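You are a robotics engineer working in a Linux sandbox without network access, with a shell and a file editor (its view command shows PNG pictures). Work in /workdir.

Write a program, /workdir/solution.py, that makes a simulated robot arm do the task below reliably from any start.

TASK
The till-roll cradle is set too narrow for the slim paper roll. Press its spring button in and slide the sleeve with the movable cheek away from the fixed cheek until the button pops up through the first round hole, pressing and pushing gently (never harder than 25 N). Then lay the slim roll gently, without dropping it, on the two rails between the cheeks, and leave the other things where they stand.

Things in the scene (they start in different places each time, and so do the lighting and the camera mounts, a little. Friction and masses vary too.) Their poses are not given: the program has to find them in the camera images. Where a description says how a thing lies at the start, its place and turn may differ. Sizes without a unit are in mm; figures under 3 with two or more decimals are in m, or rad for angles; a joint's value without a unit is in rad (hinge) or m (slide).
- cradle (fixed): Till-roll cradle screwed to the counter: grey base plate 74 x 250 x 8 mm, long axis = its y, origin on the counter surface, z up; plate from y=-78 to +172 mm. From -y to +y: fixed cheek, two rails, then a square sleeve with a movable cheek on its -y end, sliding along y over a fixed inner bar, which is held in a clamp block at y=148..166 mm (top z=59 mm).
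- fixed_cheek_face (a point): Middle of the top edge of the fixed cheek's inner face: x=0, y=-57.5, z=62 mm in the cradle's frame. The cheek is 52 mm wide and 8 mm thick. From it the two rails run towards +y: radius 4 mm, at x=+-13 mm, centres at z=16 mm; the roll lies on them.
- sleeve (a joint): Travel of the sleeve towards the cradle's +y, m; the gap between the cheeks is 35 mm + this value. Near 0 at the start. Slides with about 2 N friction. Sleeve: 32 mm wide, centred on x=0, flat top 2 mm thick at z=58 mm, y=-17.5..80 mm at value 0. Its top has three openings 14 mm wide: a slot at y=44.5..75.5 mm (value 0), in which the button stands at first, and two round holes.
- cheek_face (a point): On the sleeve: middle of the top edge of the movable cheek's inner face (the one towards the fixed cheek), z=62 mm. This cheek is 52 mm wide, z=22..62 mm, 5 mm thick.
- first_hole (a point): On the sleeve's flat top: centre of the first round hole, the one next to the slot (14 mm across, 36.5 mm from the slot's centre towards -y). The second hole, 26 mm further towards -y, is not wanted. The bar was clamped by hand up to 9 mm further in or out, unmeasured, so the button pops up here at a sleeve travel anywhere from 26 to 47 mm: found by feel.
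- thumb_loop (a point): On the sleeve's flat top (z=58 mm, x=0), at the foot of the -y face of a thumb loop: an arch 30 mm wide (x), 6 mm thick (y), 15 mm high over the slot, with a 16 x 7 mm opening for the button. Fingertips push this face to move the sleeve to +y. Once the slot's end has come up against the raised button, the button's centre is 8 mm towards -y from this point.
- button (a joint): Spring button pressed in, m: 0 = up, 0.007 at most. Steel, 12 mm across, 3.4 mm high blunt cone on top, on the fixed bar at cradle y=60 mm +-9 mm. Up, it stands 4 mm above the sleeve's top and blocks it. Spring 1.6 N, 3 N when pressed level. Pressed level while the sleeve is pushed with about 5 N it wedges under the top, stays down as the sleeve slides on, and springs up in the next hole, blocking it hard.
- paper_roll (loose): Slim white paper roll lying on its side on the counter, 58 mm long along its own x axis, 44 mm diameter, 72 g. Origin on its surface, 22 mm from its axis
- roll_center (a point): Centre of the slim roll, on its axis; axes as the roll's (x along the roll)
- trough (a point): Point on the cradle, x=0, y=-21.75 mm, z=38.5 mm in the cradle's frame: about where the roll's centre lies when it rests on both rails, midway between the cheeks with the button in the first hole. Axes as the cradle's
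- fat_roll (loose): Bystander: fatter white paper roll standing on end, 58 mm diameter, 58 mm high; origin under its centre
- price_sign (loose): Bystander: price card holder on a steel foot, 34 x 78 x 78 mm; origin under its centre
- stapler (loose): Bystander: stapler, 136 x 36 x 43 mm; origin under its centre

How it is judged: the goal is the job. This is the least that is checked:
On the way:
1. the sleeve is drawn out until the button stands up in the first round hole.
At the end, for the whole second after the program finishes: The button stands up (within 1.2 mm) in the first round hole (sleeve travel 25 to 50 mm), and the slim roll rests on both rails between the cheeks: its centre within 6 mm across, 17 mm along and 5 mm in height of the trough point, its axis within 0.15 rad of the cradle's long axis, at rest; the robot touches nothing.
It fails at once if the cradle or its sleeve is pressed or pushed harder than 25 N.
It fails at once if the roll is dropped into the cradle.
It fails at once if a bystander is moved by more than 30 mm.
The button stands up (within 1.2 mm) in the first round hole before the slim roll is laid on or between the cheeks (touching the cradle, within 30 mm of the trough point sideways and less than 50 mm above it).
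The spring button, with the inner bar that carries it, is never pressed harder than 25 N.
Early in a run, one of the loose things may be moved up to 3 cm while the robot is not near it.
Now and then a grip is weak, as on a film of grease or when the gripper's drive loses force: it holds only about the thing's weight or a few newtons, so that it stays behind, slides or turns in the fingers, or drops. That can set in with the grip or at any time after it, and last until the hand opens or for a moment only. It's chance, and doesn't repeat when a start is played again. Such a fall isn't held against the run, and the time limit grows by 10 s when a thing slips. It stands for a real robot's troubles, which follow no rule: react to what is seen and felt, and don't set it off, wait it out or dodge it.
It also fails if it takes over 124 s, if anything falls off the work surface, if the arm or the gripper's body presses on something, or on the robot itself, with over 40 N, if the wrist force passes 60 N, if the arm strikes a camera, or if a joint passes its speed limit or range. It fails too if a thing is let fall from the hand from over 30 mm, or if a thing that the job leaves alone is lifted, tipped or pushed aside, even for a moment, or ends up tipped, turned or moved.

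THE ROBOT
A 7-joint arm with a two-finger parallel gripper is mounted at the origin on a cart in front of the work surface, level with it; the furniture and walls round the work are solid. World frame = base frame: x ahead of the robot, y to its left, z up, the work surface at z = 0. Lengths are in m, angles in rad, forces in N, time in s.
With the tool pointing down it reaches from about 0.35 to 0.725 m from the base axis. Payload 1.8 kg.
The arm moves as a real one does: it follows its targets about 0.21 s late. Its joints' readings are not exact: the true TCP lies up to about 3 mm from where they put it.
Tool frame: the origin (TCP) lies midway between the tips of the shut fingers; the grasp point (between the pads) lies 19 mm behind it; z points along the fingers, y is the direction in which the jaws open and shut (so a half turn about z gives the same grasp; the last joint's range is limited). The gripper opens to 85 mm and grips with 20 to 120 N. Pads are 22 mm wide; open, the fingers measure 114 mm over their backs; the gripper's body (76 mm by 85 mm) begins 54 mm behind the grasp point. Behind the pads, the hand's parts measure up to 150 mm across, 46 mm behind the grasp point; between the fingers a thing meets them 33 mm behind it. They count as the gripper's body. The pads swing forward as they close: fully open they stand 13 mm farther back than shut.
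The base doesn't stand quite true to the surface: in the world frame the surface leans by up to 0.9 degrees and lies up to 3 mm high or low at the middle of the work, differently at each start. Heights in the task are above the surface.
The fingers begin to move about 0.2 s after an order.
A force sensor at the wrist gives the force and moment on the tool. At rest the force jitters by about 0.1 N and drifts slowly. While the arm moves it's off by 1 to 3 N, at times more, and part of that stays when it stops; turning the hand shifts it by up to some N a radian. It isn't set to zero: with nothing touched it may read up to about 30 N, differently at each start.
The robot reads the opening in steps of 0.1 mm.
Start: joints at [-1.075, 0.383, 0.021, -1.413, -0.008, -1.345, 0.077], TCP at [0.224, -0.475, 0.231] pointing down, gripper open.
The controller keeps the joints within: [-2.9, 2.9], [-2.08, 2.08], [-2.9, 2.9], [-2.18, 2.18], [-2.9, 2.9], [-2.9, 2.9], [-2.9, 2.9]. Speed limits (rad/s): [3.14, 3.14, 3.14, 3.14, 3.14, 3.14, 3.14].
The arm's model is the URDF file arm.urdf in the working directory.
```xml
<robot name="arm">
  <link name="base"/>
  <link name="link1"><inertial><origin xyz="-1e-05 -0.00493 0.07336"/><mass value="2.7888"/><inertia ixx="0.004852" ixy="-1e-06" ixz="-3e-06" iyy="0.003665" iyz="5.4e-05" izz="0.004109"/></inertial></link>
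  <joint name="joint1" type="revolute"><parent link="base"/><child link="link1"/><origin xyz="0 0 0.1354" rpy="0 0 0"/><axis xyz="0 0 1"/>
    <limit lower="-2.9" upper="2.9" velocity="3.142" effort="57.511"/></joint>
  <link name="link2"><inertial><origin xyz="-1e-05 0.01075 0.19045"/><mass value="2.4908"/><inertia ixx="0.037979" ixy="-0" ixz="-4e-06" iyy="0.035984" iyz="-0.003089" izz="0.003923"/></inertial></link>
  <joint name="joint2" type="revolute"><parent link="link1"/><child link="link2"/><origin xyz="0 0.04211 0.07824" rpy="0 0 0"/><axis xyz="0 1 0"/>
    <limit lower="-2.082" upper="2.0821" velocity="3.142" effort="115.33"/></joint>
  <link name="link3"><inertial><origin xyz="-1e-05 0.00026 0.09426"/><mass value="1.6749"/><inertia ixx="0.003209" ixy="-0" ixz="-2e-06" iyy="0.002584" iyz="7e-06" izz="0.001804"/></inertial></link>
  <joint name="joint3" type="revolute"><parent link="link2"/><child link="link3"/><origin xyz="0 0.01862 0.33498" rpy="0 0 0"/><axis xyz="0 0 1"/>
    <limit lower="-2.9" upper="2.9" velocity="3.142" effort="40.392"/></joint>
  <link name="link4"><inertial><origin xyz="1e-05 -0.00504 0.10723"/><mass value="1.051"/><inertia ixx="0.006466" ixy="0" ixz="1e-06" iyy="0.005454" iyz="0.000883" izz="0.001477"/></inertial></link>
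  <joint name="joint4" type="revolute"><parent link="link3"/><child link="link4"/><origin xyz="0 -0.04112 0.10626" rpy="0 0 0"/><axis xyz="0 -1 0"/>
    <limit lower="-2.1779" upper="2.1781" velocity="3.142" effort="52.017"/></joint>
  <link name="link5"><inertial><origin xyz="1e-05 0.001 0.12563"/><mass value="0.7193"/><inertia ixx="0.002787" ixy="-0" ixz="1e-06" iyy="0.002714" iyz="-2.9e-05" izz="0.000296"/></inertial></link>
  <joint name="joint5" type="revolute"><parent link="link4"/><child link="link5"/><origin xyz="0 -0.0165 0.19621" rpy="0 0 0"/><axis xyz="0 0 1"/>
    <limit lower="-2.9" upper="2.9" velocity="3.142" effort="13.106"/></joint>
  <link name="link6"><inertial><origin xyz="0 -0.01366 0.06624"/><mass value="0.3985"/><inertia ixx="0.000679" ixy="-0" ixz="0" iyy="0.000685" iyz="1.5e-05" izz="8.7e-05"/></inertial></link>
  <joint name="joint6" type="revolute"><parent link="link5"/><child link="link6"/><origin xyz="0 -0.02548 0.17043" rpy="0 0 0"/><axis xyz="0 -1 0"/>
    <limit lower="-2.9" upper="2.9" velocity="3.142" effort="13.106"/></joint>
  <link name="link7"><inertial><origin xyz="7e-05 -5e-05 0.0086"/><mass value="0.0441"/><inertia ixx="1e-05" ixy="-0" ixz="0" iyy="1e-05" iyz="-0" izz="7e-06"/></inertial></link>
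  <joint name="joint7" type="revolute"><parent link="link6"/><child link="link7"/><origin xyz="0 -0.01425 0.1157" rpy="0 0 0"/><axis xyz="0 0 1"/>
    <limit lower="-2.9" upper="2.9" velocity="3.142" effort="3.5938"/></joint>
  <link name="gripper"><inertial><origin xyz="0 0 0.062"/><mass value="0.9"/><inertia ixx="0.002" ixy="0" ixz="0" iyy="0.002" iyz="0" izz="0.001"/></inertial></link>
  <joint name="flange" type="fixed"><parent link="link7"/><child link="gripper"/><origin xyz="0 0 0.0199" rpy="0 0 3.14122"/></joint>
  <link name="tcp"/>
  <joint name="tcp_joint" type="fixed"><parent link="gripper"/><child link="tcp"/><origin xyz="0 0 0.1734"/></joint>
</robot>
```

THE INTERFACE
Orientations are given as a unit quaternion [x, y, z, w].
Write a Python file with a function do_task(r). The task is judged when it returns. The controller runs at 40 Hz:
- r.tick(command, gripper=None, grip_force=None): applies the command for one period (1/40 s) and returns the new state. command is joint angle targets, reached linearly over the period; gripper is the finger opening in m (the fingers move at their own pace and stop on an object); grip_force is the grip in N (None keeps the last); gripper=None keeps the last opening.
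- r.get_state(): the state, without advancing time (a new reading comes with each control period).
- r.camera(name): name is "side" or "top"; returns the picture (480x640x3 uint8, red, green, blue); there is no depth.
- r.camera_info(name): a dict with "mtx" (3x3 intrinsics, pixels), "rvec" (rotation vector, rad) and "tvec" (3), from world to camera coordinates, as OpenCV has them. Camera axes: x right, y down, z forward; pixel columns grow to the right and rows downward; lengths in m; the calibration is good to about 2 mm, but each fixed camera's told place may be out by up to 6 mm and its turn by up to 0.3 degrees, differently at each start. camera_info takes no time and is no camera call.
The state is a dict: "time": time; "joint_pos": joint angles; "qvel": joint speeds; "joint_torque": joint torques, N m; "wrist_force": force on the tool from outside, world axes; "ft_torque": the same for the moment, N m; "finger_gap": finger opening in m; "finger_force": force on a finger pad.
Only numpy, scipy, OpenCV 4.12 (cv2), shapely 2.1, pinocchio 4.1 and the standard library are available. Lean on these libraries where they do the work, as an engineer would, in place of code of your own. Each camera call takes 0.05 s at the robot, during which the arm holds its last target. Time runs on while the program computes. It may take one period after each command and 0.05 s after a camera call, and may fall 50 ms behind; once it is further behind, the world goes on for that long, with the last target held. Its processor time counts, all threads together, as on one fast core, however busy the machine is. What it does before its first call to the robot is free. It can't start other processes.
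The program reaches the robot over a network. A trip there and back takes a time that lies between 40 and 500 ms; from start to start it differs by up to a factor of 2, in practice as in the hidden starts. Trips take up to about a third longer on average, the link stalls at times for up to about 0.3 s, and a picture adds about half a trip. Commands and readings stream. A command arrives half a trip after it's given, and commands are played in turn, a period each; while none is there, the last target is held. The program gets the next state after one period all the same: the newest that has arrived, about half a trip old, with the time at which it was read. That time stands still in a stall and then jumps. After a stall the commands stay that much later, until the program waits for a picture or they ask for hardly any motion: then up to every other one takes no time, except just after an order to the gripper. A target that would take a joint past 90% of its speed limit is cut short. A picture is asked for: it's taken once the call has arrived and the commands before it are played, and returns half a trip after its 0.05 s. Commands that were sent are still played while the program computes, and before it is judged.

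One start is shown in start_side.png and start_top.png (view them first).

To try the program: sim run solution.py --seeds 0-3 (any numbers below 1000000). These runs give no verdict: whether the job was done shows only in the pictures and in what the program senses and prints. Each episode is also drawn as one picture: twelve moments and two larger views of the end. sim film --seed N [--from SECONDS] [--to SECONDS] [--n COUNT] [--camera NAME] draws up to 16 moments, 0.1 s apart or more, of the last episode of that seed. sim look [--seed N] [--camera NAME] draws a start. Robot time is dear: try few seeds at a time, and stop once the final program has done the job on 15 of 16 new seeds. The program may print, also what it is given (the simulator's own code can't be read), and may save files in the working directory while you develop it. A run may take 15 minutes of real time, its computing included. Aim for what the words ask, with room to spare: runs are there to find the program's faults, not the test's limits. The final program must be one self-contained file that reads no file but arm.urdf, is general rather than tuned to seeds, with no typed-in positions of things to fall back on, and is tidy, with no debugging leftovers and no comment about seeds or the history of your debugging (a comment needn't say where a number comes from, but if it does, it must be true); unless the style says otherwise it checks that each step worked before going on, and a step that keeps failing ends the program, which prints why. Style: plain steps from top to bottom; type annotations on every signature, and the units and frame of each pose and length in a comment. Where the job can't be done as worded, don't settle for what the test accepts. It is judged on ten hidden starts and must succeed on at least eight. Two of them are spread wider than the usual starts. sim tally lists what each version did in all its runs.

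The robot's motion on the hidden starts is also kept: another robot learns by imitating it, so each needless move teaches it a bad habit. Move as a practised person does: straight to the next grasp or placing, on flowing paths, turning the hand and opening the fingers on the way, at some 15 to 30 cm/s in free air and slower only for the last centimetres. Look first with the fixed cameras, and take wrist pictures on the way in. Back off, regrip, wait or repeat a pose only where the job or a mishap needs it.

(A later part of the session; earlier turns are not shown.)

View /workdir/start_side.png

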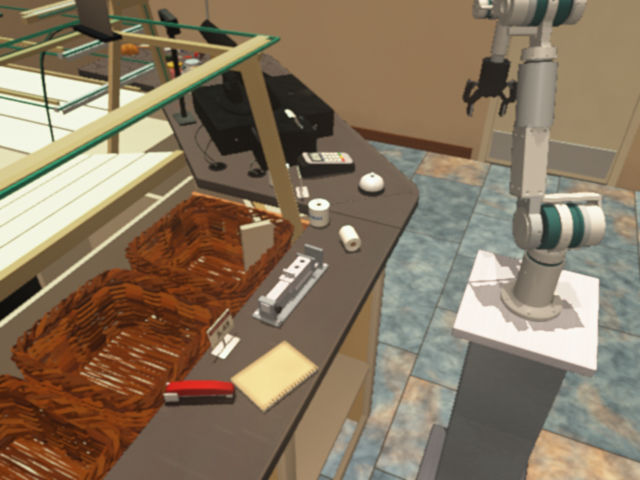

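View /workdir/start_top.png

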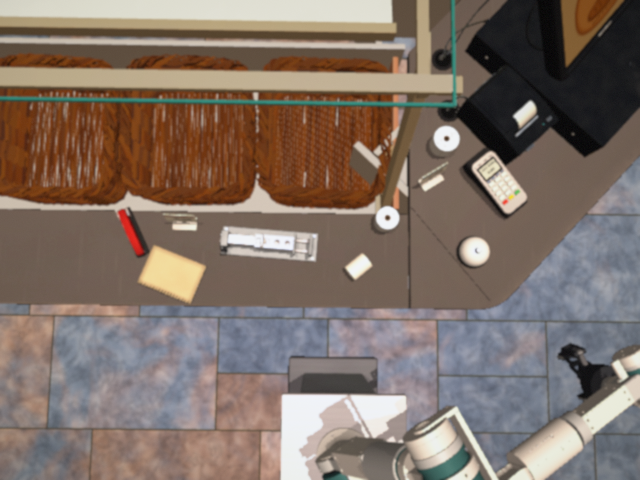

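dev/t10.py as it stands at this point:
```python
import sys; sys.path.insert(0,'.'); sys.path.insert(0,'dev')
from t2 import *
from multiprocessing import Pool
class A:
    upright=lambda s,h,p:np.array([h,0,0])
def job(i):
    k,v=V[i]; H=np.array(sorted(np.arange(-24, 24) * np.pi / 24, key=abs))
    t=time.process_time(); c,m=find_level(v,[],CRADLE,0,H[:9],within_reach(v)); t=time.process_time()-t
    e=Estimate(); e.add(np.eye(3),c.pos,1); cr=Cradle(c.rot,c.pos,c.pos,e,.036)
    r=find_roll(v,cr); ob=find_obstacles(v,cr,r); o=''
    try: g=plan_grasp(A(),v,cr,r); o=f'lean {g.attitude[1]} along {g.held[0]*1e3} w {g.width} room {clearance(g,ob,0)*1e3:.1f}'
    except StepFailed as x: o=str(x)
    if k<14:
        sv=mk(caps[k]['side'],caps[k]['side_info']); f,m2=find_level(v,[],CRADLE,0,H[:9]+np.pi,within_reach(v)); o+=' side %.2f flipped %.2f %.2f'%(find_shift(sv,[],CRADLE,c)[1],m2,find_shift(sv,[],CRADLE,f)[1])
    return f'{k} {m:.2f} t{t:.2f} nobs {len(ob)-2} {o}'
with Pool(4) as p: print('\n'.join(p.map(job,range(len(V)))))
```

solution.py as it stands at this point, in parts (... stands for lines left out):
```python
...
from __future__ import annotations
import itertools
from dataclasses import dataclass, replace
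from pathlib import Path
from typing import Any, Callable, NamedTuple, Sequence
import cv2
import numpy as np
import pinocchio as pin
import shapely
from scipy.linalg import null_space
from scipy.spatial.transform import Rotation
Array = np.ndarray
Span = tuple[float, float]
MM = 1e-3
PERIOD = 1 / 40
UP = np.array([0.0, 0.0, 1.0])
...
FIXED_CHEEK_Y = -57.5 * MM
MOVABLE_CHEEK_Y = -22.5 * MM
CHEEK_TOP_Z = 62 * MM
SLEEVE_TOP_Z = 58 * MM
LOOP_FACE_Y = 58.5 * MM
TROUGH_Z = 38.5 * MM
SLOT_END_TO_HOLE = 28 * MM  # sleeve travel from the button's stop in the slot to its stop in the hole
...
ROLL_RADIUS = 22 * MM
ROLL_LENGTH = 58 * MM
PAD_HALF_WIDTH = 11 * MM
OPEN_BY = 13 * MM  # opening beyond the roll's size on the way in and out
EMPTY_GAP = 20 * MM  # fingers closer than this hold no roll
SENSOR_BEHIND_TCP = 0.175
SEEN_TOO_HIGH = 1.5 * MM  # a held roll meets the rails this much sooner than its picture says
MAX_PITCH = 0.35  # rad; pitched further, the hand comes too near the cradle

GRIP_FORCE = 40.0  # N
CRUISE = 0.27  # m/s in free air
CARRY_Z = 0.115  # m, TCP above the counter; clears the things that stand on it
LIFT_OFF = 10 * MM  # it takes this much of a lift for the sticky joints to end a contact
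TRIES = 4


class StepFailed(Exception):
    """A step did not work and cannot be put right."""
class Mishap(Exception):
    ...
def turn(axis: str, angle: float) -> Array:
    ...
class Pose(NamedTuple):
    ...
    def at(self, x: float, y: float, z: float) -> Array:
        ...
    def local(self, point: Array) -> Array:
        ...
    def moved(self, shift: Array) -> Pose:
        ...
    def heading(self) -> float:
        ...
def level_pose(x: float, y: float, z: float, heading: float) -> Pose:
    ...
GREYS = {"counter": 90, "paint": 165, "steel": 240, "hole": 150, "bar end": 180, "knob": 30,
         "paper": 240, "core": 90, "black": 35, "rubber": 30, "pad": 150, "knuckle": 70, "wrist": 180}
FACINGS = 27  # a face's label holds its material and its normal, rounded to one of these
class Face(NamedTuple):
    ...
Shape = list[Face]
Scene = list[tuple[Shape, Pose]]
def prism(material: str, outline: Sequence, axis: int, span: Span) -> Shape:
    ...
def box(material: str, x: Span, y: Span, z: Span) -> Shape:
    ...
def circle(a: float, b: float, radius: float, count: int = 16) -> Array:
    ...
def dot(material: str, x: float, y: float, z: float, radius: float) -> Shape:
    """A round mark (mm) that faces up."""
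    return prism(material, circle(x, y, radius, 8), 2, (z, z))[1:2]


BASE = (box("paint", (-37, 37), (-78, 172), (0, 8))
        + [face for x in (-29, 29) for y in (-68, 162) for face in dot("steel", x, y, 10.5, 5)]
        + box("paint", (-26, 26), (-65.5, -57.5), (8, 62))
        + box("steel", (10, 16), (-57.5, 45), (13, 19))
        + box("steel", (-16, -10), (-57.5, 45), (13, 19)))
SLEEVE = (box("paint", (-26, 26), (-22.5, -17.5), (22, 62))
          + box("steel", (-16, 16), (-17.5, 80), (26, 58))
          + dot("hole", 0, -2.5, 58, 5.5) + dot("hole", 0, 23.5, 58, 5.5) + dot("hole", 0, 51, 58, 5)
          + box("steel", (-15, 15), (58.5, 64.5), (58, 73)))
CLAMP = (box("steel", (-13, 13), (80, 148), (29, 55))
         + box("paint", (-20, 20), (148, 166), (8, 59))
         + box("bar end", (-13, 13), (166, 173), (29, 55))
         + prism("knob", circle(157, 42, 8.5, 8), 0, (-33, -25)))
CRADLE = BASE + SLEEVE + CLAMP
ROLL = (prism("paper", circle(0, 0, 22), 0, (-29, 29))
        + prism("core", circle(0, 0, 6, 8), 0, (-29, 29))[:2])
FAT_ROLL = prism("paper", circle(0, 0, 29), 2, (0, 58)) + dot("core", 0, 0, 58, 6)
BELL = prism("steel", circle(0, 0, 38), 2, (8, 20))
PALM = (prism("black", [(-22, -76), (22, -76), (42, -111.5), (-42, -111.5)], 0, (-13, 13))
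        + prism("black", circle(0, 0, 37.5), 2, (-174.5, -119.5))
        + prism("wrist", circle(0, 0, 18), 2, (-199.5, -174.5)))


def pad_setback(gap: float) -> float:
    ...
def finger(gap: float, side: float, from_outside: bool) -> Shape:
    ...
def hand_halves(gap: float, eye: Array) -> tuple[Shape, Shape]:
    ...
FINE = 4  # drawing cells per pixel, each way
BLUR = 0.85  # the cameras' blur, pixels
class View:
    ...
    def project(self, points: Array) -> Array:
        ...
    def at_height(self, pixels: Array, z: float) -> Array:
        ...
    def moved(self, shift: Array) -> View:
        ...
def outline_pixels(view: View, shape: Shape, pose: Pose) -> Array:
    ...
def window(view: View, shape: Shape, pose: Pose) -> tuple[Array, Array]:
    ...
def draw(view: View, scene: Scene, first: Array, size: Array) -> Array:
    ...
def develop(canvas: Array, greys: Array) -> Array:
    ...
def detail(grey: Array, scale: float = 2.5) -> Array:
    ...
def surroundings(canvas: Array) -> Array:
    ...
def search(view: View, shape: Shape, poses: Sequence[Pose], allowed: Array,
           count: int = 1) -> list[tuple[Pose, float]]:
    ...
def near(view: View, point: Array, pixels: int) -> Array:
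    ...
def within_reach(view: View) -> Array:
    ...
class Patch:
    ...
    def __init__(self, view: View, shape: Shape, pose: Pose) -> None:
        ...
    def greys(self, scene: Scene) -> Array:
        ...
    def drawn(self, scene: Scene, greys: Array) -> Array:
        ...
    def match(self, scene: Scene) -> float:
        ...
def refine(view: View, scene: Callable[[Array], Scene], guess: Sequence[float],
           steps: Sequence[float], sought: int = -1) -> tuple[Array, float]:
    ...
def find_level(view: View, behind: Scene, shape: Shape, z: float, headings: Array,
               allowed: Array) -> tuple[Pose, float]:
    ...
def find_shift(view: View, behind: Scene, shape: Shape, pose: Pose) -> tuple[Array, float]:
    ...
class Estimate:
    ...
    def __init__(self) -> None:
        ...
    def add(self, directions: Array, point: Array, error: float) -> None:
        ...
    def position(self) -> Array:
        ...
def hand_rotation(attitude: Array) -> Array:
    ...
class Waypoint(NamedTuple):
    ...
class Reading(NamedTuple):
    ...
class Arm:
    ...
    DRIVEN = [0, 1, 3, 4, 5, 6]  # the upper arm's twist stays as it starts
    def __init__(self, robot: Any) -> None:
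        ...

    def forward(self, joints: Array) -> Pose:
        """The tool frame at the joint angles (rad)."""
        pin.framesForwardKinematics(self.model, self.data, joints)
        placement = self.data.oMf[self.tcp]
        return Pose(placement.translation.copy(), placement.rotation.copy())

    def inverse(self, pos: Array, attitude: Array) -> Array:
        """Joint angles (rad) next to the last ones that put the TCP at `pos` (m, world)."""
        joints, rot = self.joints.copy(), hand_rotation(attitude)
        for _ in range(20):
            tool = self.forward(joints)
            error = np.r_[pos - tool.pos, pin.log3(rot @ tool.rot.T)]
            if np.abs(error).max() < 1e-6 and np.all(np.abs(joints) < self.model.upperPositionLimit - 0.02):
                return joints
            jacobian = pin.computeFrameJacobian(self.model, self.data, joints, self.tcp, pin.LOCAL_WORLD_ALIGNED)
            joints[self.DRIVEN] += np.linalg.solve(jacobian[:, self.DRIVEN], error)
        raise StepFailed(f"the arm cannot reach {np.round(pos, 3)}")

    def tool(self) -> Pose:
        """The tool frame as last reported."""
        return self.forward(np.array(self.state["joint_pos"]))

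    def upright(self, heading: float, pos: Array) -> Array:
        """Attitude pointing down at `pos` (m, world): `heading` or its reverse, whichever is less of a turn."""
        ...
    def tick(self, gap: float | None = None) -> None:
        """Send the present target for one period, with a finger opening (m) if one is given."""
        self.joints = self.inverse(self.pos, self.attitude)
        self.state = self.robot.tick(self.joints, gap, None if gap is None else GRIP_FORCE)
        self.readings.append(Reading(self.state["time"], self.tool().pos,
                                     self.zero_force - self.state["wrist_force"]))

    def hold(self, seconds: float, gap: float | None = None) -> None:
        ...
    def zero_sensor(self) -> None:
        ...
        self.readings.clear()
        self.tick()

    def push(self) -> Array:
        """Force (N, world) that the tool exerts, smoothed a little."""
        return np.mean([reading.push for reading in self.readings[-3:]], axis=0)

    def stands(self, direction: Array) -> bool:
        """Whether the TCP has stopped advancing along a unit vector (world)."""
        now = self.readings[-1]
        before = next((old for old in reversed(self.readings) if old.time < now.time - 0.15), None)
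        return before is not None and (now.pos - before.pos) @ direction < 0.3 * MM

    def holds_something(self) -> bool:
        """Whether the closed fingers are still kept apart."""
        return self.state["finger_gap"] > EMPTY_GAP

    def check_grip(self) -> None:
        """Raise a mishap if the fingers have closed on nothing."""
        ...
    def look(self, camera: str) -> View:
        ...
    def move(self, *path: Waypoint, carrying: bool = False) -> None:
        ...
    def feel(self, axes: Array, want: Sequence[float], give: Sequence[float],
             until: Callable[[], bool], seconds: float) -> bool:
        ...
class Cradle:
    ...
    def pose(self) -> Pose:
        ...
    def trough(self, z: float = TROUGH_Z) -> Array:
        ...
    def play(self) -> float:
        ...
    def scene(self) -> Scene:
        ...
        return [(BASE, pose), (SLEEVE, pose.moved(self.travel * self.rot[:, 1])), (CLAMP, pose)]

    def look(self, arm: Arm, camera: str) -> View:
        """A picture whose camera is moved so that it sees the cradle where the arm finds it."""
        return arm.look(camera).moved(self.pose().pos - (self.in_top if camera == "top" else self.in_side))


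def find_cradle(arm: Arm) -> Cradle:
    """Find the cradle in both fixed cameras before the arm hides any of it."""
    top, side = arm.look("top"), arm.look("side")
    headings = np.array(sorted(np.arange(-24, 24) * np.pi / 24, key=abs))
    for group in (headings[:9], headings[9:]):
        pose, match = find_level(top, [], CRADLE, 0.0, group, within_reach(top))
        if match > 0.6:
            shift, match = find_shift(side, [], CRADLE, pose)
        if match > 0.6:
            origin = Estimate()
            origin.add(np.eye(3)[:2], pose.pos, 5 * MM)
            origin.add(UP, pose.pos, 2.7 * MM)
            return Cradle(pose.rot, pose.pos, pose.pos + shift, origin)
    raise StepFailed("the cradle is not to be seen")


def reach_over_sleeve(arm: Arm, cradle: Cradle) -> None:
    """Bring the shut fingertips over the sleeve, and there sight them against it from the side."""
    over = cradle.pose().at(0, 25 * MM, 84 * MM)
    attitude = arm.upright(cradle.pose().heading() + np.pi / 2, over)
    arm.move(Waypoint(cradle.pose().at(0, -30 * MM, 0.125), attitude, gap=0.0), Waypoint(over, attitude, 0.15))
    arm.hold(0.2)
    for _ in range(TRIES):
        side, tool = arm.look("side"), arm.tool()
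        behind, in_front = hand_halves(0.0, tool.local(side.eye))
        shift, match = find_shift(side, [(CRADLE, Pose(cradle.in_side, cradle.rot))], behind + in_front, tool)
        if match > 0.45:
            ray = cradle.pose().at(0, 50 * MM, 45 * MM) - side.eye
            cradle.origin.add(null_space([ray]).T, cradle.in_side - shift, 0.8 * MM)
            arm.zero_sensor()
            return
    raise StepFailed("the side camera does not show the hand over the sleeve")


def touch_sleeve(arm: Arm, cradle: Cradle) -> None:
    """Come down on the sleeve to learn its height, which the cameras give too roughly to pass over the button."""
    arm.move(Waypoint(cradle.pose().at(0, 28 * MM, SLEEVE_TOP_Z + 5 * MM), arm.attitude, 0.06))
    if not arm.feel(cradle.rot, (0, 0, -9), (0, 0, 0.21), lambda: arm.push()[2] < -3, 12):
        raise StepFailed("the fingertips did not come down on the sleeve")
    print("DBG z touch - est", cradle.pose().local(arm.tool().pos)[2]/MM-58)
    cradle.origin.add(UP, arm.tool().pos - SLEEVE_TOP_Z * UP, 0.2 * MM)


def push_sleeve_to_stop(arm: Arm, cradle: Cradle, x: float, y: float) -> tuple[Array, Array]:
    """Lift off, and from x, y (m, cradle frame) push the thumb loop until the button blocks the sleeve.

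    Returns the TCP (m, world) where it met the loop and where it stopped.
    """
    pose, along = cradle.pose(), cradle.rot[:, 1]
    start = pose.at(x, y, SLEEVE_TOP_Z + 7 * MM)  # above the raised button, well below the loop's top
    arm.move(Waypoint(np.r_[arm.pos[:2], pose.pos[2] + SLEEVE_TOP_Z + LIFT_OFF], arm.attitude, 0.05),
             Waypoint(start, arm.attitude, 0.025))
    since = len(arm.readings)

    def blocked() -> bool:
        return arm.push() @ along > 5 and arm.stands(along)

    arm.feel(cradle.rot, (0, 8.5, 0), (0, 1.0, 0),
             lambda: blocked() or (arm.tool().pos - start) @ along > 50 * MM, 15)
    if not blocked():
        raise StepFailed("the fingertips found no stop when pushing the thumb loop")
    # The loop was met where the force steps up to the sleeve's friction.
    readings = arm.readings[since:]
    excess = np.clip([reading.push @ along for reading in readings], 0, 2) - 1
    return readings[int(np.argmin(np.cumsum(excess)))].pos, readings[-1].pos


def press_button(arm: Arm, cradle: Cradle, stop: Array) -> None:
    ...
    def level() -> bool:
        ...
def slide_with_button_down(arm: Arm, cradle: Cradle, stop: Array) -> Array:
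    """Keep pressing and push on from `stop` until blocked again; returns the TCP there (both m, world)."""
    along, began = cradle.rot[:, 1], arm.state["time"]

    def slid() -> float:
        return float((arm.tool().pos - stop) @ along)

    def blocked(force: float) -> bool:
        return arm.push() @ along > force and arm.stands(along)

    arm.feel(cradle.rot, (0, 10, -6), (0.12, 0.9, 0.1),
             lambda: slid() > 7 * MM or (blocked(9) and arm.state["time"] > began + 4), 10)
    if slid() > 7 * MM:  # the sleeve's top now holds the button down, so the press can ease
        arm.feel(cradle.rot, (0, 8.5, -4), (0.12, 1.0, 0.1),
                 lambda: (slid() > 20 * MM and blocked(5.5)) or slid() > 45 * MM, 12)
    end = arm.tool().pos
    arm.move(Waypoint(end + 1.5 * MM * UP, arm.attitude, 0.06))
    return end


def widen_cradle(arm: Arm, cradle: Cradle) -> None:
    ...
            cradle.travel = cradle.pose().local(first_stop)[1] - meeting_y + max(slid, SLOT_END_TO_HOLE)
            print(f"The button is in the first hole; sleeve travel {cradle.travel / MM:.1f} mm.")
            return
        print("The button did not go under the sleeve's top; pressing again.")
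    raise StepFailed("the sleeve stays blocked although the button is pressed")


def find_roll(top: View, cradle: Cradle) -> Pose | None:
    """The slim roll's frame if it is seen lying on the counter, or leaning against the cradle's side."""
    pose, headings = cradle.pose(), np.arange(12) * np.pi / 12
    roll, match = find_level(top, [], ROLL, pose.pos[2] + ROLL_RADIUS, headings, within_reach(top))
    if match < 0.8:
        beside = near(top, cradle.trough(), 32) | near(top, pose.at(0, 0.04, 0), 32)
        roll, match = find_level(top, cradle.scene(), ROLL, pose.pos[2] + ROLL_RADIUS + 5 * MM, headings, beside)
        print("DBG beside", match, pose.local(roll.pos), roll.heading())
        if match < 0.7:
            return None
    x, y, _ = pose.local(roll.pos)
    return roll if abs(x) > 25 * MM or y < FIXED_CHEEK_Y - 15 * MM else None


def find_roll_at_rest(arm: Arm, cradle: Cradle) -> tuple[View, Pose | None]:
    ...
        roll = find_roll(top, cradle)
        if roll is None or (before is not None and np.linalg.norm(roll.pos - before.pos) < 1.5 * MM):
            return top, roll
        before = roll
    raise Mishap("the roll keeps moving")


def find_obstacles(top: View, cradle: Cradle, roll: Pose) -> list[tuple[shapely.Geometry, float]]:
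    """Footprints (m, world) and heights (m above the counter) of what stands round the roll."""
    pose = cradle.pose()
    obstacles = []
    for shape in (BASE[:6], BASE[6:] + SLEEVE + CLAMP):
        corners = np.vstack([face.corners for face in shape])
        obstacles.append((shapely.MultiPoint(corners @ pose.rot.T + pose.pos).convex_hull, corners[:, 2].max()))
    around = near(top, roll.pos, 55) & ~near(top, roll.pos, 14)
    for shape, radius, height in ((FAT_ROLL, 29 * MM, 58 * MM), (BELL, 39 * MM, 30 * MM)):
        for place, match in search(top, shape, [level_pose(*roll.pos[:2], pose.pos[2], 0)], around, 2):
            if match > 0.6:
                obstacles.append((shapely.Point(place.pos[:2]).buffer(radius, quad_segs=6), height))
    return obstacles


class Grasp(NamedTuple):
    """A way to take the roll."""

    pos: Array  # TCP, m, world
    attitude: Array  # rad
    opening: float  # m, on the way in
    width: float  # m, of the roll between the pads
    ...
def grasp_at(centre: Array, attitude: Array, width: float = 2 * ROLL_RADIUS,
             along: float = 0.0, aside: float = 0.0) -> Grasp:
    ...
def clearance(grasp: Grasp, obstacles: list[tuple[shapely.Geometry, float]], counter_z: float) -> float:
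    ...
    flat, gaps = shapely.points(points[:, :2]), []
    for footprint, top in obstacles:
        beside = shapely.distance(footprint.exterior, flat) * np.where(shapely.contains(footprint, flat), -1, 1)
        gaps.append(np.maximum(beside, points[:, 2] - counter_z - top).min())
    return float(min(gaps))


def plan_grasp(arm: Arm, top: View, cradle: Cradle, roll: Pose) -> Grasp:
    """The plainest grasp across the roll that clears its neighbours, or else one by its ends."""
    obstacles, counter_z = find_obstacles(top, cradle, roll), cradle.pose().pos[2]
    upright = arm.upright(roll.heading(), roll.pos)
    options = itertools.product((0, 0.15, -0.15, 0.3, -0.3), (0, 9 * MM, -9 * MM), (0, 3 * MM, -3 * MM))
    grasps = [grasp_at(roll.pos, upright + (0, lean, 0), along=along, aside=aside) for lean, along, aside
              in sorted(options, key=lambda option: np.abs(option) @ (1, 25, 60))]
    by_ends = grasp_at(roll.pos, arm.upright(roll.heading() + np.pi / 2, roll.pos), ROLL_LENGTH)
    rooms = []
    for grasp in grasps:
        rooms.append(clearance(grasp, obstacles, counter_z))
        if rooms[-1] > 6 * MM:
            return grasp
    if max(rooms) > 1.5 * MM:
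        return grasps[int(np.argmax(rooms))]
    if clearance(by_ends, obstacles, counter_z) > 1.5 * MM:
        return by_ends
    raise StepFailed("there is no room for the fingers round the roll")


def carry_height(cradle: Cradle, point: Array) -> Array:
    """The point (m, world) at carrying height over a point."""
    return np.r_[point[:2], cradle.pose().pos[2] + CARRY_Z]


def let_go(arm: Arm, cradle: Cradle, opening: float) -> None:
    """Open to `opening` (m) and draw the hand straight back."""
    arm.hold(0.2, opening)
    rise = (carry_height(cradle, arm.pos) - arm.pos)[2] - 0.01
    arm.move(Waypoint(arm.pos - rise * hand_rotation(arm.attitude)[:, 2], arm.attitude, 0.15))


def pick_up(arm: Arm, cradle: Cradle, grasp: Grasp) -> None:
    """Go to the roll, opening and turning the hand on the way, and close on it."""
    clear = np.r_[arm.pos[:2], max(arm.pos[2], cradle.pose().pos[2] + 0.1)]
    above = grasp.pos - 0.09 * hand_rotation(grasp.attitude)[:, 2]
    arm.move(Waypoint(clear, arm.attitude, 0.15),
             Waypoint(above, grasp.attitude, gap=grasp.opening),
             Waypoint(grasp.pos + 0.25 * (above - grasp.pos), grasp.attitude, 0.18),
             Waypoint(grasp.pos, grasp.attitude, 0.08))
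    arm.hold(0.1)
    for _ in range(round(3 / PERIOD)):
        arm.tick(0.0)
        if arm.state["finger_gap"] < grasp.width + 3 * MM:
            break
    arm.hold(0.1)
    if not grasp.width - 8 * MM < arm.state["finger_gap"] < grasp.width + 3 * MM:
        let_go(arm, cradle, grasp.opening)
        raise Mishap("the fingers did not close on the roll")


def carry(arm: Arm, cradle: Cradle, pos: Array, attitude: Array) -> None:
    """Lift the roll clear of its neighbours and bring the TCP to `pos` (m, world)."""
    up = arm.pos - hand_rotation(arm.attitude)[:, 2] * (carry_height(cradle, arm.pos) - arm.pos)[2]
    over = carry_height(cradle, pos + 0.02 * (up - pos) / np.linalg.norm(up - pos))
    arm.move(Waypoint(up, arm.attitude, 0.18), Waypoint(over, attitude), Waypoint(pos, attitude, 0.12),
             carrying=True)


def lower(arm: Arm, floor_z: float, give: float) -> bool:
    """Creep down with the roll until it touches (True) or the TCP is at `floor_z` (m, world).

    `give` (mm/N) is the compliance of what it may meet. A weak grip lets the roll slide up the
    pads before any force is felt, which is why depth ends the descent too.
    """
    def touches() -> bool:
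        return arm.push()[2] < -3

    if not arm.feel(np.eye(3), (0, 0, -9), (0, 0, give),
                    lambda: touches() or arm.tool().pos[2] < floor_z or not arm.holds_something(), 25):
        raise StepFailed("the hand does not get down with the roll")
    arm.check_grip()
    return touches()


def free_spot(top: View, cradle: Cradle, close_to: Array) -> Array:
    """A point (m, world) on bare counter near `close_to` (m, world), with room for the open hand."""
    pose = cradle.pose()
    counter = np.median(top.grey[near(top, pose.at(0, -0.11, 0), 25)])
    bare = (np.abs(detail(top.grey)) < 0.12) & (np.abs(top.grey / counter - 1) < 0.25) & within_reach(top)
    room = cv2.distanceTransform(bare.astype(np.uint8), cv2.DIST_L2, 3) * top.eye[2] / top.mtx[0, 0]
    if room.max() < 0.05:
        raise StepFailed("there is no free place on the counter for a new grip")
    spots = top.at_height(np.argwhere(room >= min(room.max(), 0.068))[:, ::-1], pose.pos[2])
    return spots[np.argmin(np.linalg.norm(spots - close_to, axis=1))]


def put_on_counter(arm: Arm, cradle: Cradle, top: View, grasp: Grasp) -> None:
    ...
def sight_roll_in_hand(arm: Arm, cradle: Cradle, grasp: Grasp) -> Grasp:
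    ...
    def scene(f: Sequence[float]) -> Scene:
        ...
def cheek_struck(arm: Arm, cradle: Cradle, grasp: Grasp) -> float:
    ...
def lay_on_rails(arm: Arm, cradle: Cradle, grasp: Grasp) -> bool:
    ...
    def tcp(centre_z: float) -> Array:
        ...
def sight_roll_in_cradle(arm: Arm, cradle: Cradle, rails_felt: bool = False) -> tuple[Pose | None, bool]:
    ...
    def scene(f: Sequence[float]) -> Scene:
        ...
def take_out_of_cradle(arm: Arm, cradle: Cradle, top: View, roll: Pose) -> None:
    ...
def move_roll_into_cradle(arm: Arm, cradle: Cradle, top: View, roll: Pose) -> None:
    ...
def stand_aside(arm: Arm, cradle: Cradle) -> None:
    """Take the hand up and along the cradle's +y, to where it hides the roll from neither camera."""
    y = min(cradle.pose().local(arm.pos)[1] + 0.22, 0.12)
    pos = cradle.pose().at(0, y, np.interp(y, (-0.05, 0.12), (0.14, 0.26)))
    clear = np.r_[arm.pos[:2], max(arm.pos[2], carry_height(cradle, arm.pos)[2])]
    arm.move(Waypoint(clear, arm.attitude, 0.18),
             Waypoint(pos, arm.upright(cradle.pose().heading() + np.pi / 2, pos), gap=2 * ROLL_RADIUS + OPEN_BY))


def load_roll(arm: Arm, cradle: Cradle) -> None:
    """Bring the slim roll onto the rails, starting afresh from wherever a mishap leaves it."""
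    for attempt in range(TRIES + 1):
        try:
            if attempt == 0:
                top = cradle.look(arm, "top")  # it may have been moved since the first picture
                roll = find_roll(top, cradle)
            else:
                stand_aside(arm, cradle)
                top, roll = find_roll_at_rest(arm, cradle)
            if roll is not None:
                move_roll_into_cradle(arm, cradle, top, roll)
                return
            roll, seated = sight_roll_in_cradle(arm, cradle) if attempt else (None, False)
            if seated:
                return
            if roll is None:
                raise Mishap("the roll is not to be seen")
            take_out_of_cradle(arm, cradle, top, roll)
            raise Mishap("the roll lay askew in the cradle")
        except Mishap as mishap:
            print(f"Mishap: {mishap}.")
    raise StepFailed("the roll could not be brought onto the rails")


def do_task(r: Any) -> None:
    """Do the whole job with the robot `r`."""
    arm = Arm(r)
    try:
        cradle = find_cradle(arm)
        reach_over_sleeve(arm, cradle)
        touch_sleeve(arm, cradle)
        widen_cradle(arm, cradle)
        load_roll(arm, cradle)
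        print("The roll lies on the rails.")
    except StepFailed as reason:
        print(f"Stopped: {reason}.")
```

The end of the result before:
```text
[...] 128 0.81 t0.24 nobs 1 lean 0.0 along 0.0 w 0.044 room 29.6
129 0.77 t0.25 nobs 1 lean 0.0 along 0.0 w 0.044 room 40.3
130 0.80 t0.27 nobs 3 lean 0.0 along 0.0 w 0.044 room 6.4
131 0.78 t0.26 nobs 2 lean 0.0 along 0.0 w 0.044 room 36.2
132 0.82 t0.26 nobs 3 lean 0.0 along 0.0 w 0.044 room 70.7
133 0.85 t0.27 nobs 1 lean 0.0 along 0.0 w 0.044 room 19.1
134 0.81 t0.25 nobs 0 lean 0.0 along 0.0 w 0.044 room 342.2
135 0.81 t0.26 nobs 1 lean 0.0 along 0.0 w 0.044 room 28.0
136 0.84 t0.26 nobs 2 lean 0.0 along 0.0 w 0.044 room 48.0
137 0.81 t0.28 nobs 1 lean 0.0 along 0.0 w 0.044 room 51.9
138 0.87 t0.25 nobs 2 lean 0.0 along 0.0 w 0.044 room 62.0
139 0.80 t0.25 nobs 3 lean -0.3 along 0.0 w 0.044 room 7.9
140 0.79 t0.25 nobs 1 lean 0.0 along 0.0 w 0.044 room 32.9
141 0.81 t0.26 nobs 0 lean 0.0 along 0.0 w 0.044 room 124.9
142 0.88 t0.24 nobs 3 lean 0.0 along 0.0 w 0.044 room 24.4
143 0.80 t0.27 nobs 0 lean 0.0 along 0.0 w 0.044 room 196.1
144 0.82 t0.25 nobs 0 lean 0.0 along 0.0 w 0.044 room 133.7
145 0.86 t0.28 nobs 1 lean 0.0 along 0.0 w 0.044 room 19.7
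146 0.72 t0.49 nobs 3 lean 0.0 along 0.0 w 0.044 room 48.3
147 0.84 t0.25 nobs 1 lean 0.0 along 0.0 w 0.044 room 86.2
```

```bash
cd /workdir; python - <<'E'
s=open('solution.py').read()
def rep(a,b,n=1):
    global s
    assert s.count(a)>=1,a
    s=s.replace(a,b)
def block(a,b,new):
    global s
    i=s.index(a); j=s.index(b,i); s=s[:i]+new+s[j:]
block('def find_cradle','def reach_over_sleeve','''def find_cradle(top: View, side: View) -> Cradle:
    """Find the cradle from above and confirm it from the side, trying the headings along the counter first."""
    headings = np.array(sorted(np.arange(-24, 24) * np.pi / 24, key=abs))
    for group in (headings[:9], headings[9:]):
        pose, top_match = find_level(top, [], CRADLE, 0.0, group, within_reach(top))
        shift, side_match = find_shift(side, [], CRADLE, pose)
        if top_match > 0.5 and side_match > 0.55:
            origin = Estimate()
            origin.add(np.eye(3)[:2], pose.pos, 5 * MM)
            origin.add(UP, pose.pos, 2.7 * MM)
            return Cradle(pose.rot, pose.pos, pose.pos + shift, origin)
    raise StepFailed("the cradle is not to be seen")


def find_roll_at_start(top: View) -> Array:
    """The slim roll's centre (m, world) in the first picture, before the arm hides anything."""
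    roll, match = find_level(top, [], ROLL, ROLL_RADIUS, ROLL_HEADINGS, within_reach(top))
    if match < 0.65:
        raise StepFailed("the slim roll is not to be seen")
    return roll.pos


''')
block('def find_roll(top','def find_obstacles','''def find_roll(top: View, cradle: Cradle, last_seen: Array) -> Pose | None:
    """The slim roll's frame: near `last_seen` (m, world), elsewhere on the counter, or against the cradle's side."""
    pose = cradle.pose()
    beside = near(top, cradle.trough(), 32) | near(top, pose.at(0, 0.04, 0), 32)
    for allowed, behind, raised, least_match in ((near(top, last_seen, 19), [], 0.0, 0.7),
                                                 (within_reach(top), [], 0.0, 0.8),
                                                 (beside, cradle.scene(), 5 * MM, 0.7)):
        roll, match = find_level(top, behind, ROLL, pose.pos[2] + ROLL_RADIUS + raised, ROLL_HEADINGS, allowed)
        x, y, _ = pose.local(roll.pos)
        on_cradle = abs(x) < 25 * MM and -0.07 < y < 0.18
        if match > least_match and not on_cradle:
            return roll
    return None


def find_roll_at_rest(arm: Arm, cradle: Cradle, last_seen: Array) -> tuple[View, Pose | None]:
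    """Look from above until a roll that was let go near `last_seen` (m, world) has stopped rolling."""
    for looks in range(10):
        top = cradle.look(arm, "top")
        roll = find_roll(top, cradle, last_seen)
        if roll is None or np.linalg.norm(roll.pos - last_seen) < (1.5 if looks else 5) * MM:
            return top, roll
        last_seen = roll.pos
    raise Mishap("the roll keeps moving")


''')
rep("FAT_ROLL = prism","ROLL_HEADINGS = np.arange(12) * np.pi / 12  # rad, tried in a search\nFAT_ROLL = prism")
block('    around = near(top, roll.pos, 55)','class Grasp','''    around = near(top, roll.pos, 55) & ~near(top, roll.pos, 14)
    fat_rolls, bells = (search(top, shape, [level_pose(*roll.pos[:2], pose.pos[2], 0)], around, 2)
                        for shape in (FAT_ROLL, BELL))
    fat_rolls = [(place, match) for place, match in fat_rolls  # the bell resembles a fat roll too
                 if not any(np.linalg.norm(place.pos - bell.pos) < 0.03 and other > match for bell, other in bells)]
    for found, radius, height in ((fat_rolls, 29 * MM, 58 * MM), (bells, 39 * MM, 30 * MM)):
        obstacles += [(shapely.Point(place.pos[:2]).buffer(radius, quad_segs=6), height)
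                      for place, match in found if match > 0.55]
    return obstacles


''')
rep('''    rooms = []
    for grasp in grasps:
        rooms.append(clearance(grasp, obstacles, counter_z))
''','''    rooms = []
    for grasp in grasps:
        reachable = all(arm.inverse(pos, grasp.attitude) is not None
                        for pos in (grasp.pos, drawn_back(cradle, grasp.pos, grasp.attitude)))
        rooms.append(clearance(grasp, obstacles, counter_z) if reachable else -np.inf)
''')
block('def carry_height','def pick_up','''def let_go(arm: Arm, cradle: Cradle, opening: float) -> None:
    """Open to `opening` (m) and draw the hand straight back."""
    arm.hold(0.2, opening)
    arm.move(Waypoint(drawn_back(cradle, arm.pos, arm.attitude), arm.attitude, 0.15))


''')
rep('def plan_grasp','''def drawn_back(cradle: Cradle, pos: Array, attitude: Array) -> Array:
    """Where the TCP (m, world) gets to carrying height when it leaves `pos` along the fingers; never lower."""
    fingers = hand_rotation(attitude)[:, 2]
    return pos + fingers * max(cradle.pose().pos[2] + CARRY_Z - pos[2], 0) / fingers[2]


def plan_grasp''')
rep('''    clear = np.r_[arm.pos[:2], max(arm.pos[2], cradle.pose().pos[2] + 0.1)]
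    above = grasp.pos - 0.09 * hand_rotation(grasp.attitude)[:, 2]
    arm.move(Waypoint(clear, arm.attitude, 0.15),''','''    above = drawn_back(cradle, grasp.pos, grasp.attitude)
    arm.move(Waypoint(drawn_back(cradle, arm.pos, arm.attitude), arm.attitude, 0.15),''')
rep("grasp.pos + 0.25 * (above - grasp.pos)","grasp.pos + 0.2 * (above - grasp.pos)")
rep('''    up = arm.pos - hand_rotation(arm.attitude)[:, 2] * (carry_height(cradle, arm.pos) - arm.pos)[2]
    over = carry_height(cradle, pos + 0.02 * (up - pos) / np.linalg.norm(up - pos))
''','''    up = drawn_back(cradle, arm.pos, arm.attitude)
    over = np.r_[pos[:2], up[2]]
''')
rep('''    clear = np.r_[arm.pos[:2], max(arm.pos[2], carry_height(cradle, arm.pos)[2])]
    arm.move(Waypoint(clear, arm.attitude, 0.18),''','''    arm.move(Waypoint(drawn_back(cradle, arm.pos, arm.attitude), arm.attitude, 0.18),''')
rep("CARRY_Z = 0.115","CARRY_Z = 0.11")
rep('''    def inverse(self, pos: Array, attitude: Array) -> Array:
        """Joint angles (rad) next to the last ones that put the TCP at `pos` (m, world)."""''','''    def inverse(self, pos: Array, attitude: Array) -> Array | None:
        """Joint angles (rad) near the last ones for the TCP at `pos` (m, world); None if out of reach."""''')
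block("            if np.abs(error).max() < 1e-6 and","    def tool(self)",'''            if np.abs(error).max() < 1e-6:
                return joints if np.all(np.abs(joints) < self.model.upperPositionLimit - 0.02) else None
            jacobian = pin.computeFrameJacobian(self.model, self.data, joints, self.tcp, pin.LOCAL_WORLD_ALIGNED)
            step = np.linalg.solve(jacobian[:, self.DRIVEN], error)
            joints[self.DRIVEN] += step / max(1.0, np.abs(step).max() / 0.4)
        return None

''')
rep('''        self.joints = self.inverse(self.pos, self.attitude)
''','''        joints = self.inverse(self.pos, self.attitude)
        if joints is None:
            raise StepFailed(f"the arm cannot reach {np.round(self.pos, 3)}")
        self.joints = joints
''')
block('    def stands(','    def holds_something','''    def meets(self, direction: Array, force: float) -> bool:
        """Whether the TCP stands still against more than `force` (N) along a unit vector (world).

        The force alone will not do, as the sensor is off by a few newtons while the arm moves.
        """
        now = self.readings[-1]
        before = next((old for old in reversed(self.readings) if old.time < now.time - 0.15), None)
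        return (before is not None and self.push() @ direction > force
                and (now.pos - before.pos) @ direction < 0.2 * MM)

''')
rep("lambda: arm.push()[2] < -3, 12","lambda: arm.meets(-UP, 3.5), 12")
block('    def blocked() -> bool:\n        return arm.push() @ along > 5','        raise StepFailed("the fingertips found no stop','''    arm.feel(cradle.rot, (0, 8.5, 0), (0, 1.0, 0),
             lambda: arm.meets(along, 5) or (arm.tool().pos - start) @ along > 45 * MM, 15)
    if not arm.meets(along, 5):
''')
rep("    since = len(arm.readings)\n\n","    since = len(arm.readings)\n")
block('    def blocked(force','    arm.feel(cradle.rot, (0, 10, -6)','')
rep("blocked(9)","arm.meets(along, 9)"); rep("blocked(5.5)","arm.meets(along, 5.5)")
block('    def touches()','def free_spot','''    if not arm.feel(np.eye(3), (0, 0, -9), (0, 0, give),
                    lambda: arm.meets(-UP, 3.5) or arm.tool().pos[2] < floor_z or not arm.holds_something(), 25):
        raise StepFailed("the hand does not get down with the roll")
    arm.check_grip()
    return arm.meets(-UP, 3.5)


''')
block('def load_roll','def do_task','''def load_roll(arm: Arm, cradle: Cradle, last_seen: Array) -> None:
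    """Bring the slim roll from near `last_seen` (m, world) onto the rails, starting afresh after a mishap."""
    for attempt in range(TRIES + 1):
        try:
            if attempt == 0:
                top = cradle.look(arm, "top")  # it may have been moved since the first picture
                roll = find_roll(top, cradle, last_seen)
            else:
                stand_aside(arm, cradle)
                top, roll = find_roll_at_rest(arm, cradle, last_seen)
            if roll is not None:
                last_seen = roll.pos
                move_roll_into_cradle(arm, cradle, top, roll)
                return
            roll, seated = sight_roll_in_cradle(arm, cradle) if attempt else (None, False)
            if seated:
                return
            if roll is None:
                raise Mishap("the roll is not to be seen")
            take_out_of_cradle(arm, cradle, top, roll)
            raise Mishap("the roll lay askew in the cradle")
        except Mishap as mishap:
            print(f"Mishap: {mishap}.")
    raise StepFailed("the roll could not be brought onto the rails")


''')
rep('''        cradle = find_cradle(arm)
''','''        top, side = arm.look("top"), arm.look("side")
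        cradle = find_cradle(top, side)
        roll = find_roll_at_start(top)
''')
rep("        load_roll(arm, cradle)\n","        load_roll(arm, cradle, roll)\n")
rep("    _e=cradle.pose()\n","") if "_e=cradle" in s else None
open('solution.py','w').write(s)
E
sed -i 's/r=find_roll(v,cr)/r=find_roll(v,cr,find_roll_at_start(v))/; s/^class A:/class A:\n    inverse=lambda s,p,a:1/' dev/t10.py; OMP_NUM_THREADS=1 python dev/t10.py | awk '{printf "%s:%s/%s/%s  ",$1,$5,$7,$13} END{print ""}'
F="drawn\|DBG slid"
cat > dev/h.py <<'E'
_pg=plan_grasp; N=[0]
def plan_grasp(arm,top,cradle,roll):
    N[0]+=1
    if N[0]==1: return grasp_at(roll.pos, arm.upright(roll.heading() + np.pi / 2, roll.pos), ROLL_LENGTH)
    g=_pg(arm,top,cradle,roll)
    if N[0]==2: return grasp_at(roll.pos,g.attitude+(0,0,0.55))
    if N[0]==3: return grasp_at(roll.pos,g.attitude+(0,0,-0.25))
    return g
E
python dev/wrap.py dev/h.py; sim run dev/run.py --seeds 14 | grep -v "$F"
cat > dev/h.py <<'E'
_ps=push_sleeve_to_stop; N=[0]
def push_sleeve_to_stop(arm,cradle,x,y):
    N[0]+=1
    return _ps(arm,cradle,0.0125 if N[0]==1 else x,y)
E
sed "s/COND/'lay_on_rails' in names and keep['c'].pose().local(arm.pos)[2]<0.042/" dev/h_drop.tmpl >> dev/h.py;  python dev/wrap.py dev/h.py; sim run dev/run.py --seeds 15 | grep -v "$F"
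```

```text
0:1/0.0/59.4  1:2/0.0/49.3  2:1/0.0/24.4  3:1/0.0/88.0  4:1/0.0/52.9  5:2/0.0/65.1  6:1/0.0/48.4  7:1/0.0/9.4  8:0/0.0/76.0  9:0/0.0/117.0  10:1/0.0/53.1  11:1/0.0/79.3  12:2/0.0/12.7  13:2/0.0/28.9  100:1/0.0/7.0  101:0/0.0/83.1  102:2/0.0/18.3  103:1/0.0/29.7  104:1/0.0/41.8  105:0/0.0/179.4  106:2/0.0/69.4  107:1/0.0/60.8  108:2/0.0/12.5  109:2/0.0/19.4  110:1/0.0/36.4  111:1/0.0/37.7  112:1/0.0/20.3  113:1/-0.15/7.3  114:0/0.0/128.8  115:2/0.0/42.4  116:1/0.0/24.8  117:0/0.0/72.6  118:1/0.0/20.3  119:0/0.0/70.5  120:2/0.0/41.8  121:1/0.0/34.5  122:1/-0.3/10.0  123:0/0.0/81.2  124:3/0.0/48.2  125:1/0.0/23.0  126:1/0.0/32.7  127:2/0.0/34.6  128:1/0.0/29.7  129:1/0.0/40.3  130:2/0.0/9.2  131:1/0.0/36.3  132:2/0.0/69.5  133:1/0.0/19.1  134:0/0.0/342.1  135:1/0.0/28.0  136:1/0.0/48.1  137:1/0.0/50.7  138:1/0.0/62.0  139:2/-0.3/7.8  140:1/0.0/32.8  141:0/0.0/124.9  142:2/0.0/24.4  143:0/0.0/196.1  144:0/0.0/133.8  145:1/0.0/19.7  146:2/0.0/48.3  147:1/0.0/86.2  
seed 14: stopped at 44.43 s: the arm or the gripper's body pressed on something with over 40 N (arm wrist1 on display_case_c4) (44.43 s, 1.04 s of it while the program computed)
  peaks (forces smoothed over 0.04 s; joint_speed as a share of its limit): {'wrist_N': 16.44, 'joint_speed': 0.59}
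  printed:
    DBG z touch - est -2.850741269940926
    DBG y touch - est -1.1612744597866467
    The button is in the first hole; sleeve travel 46.3 mm.
    DBG grasp [-1.55  0.    0.  ] [  0.    0.  -15.1] [ 0.524 -0.239  0.02 ] 0.058
    Mishap: the roll was hemmed in and had to be moved by its ends.
    DBG grasp [0.01 0.   0.55] [  0.    0.  -12.4] [ 0.517 -0.186  0.02 ] 0.044
    Mishap: the fingers did not close on the roll.
    LOG 20 lag 0.8
1 run
seed 15: ran (45.37 s, 0.95 s of it while the program computed)
  peaks (forces smoothed over 0.04 s; joint_speed as a share of its limit): {'wrist_N': 19.57, 'joint_speed': 0.58}
  printed:
    DBG z touch - est -2.8143295543254183
    DBG y touch - est -1.8639722482451049
    The button did not go under the sleeve's top; pressing again.
    The button is in the first hole; sleeve travel 34.6 mm.
    DBG grasp [-0.05  0.    0.  ] [  0.    0.  -12.4] [ 0.52  -0.092  0.02 ] 0.044
    DBG hand [([0.0, -14.48, 0.0], 0.87), ([-1.43, -14.84, -0.05], 0.82)]
    FORCED DROP at 41.075 [ 6.29067137e-17 -2.26779061e-02  4.07778566e-02]
    DBG laid [-0.45487703 -0.20841604  6.6391032 ] [ 1.63944009  0.13339221 -6.855349  ]
    DBG cradle y -3.5 [-0.01  0.75  0.7 ] -0.14733977926006525
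    The roll lies on the rails.
    LOG 21 lag 0.675
1 run
```

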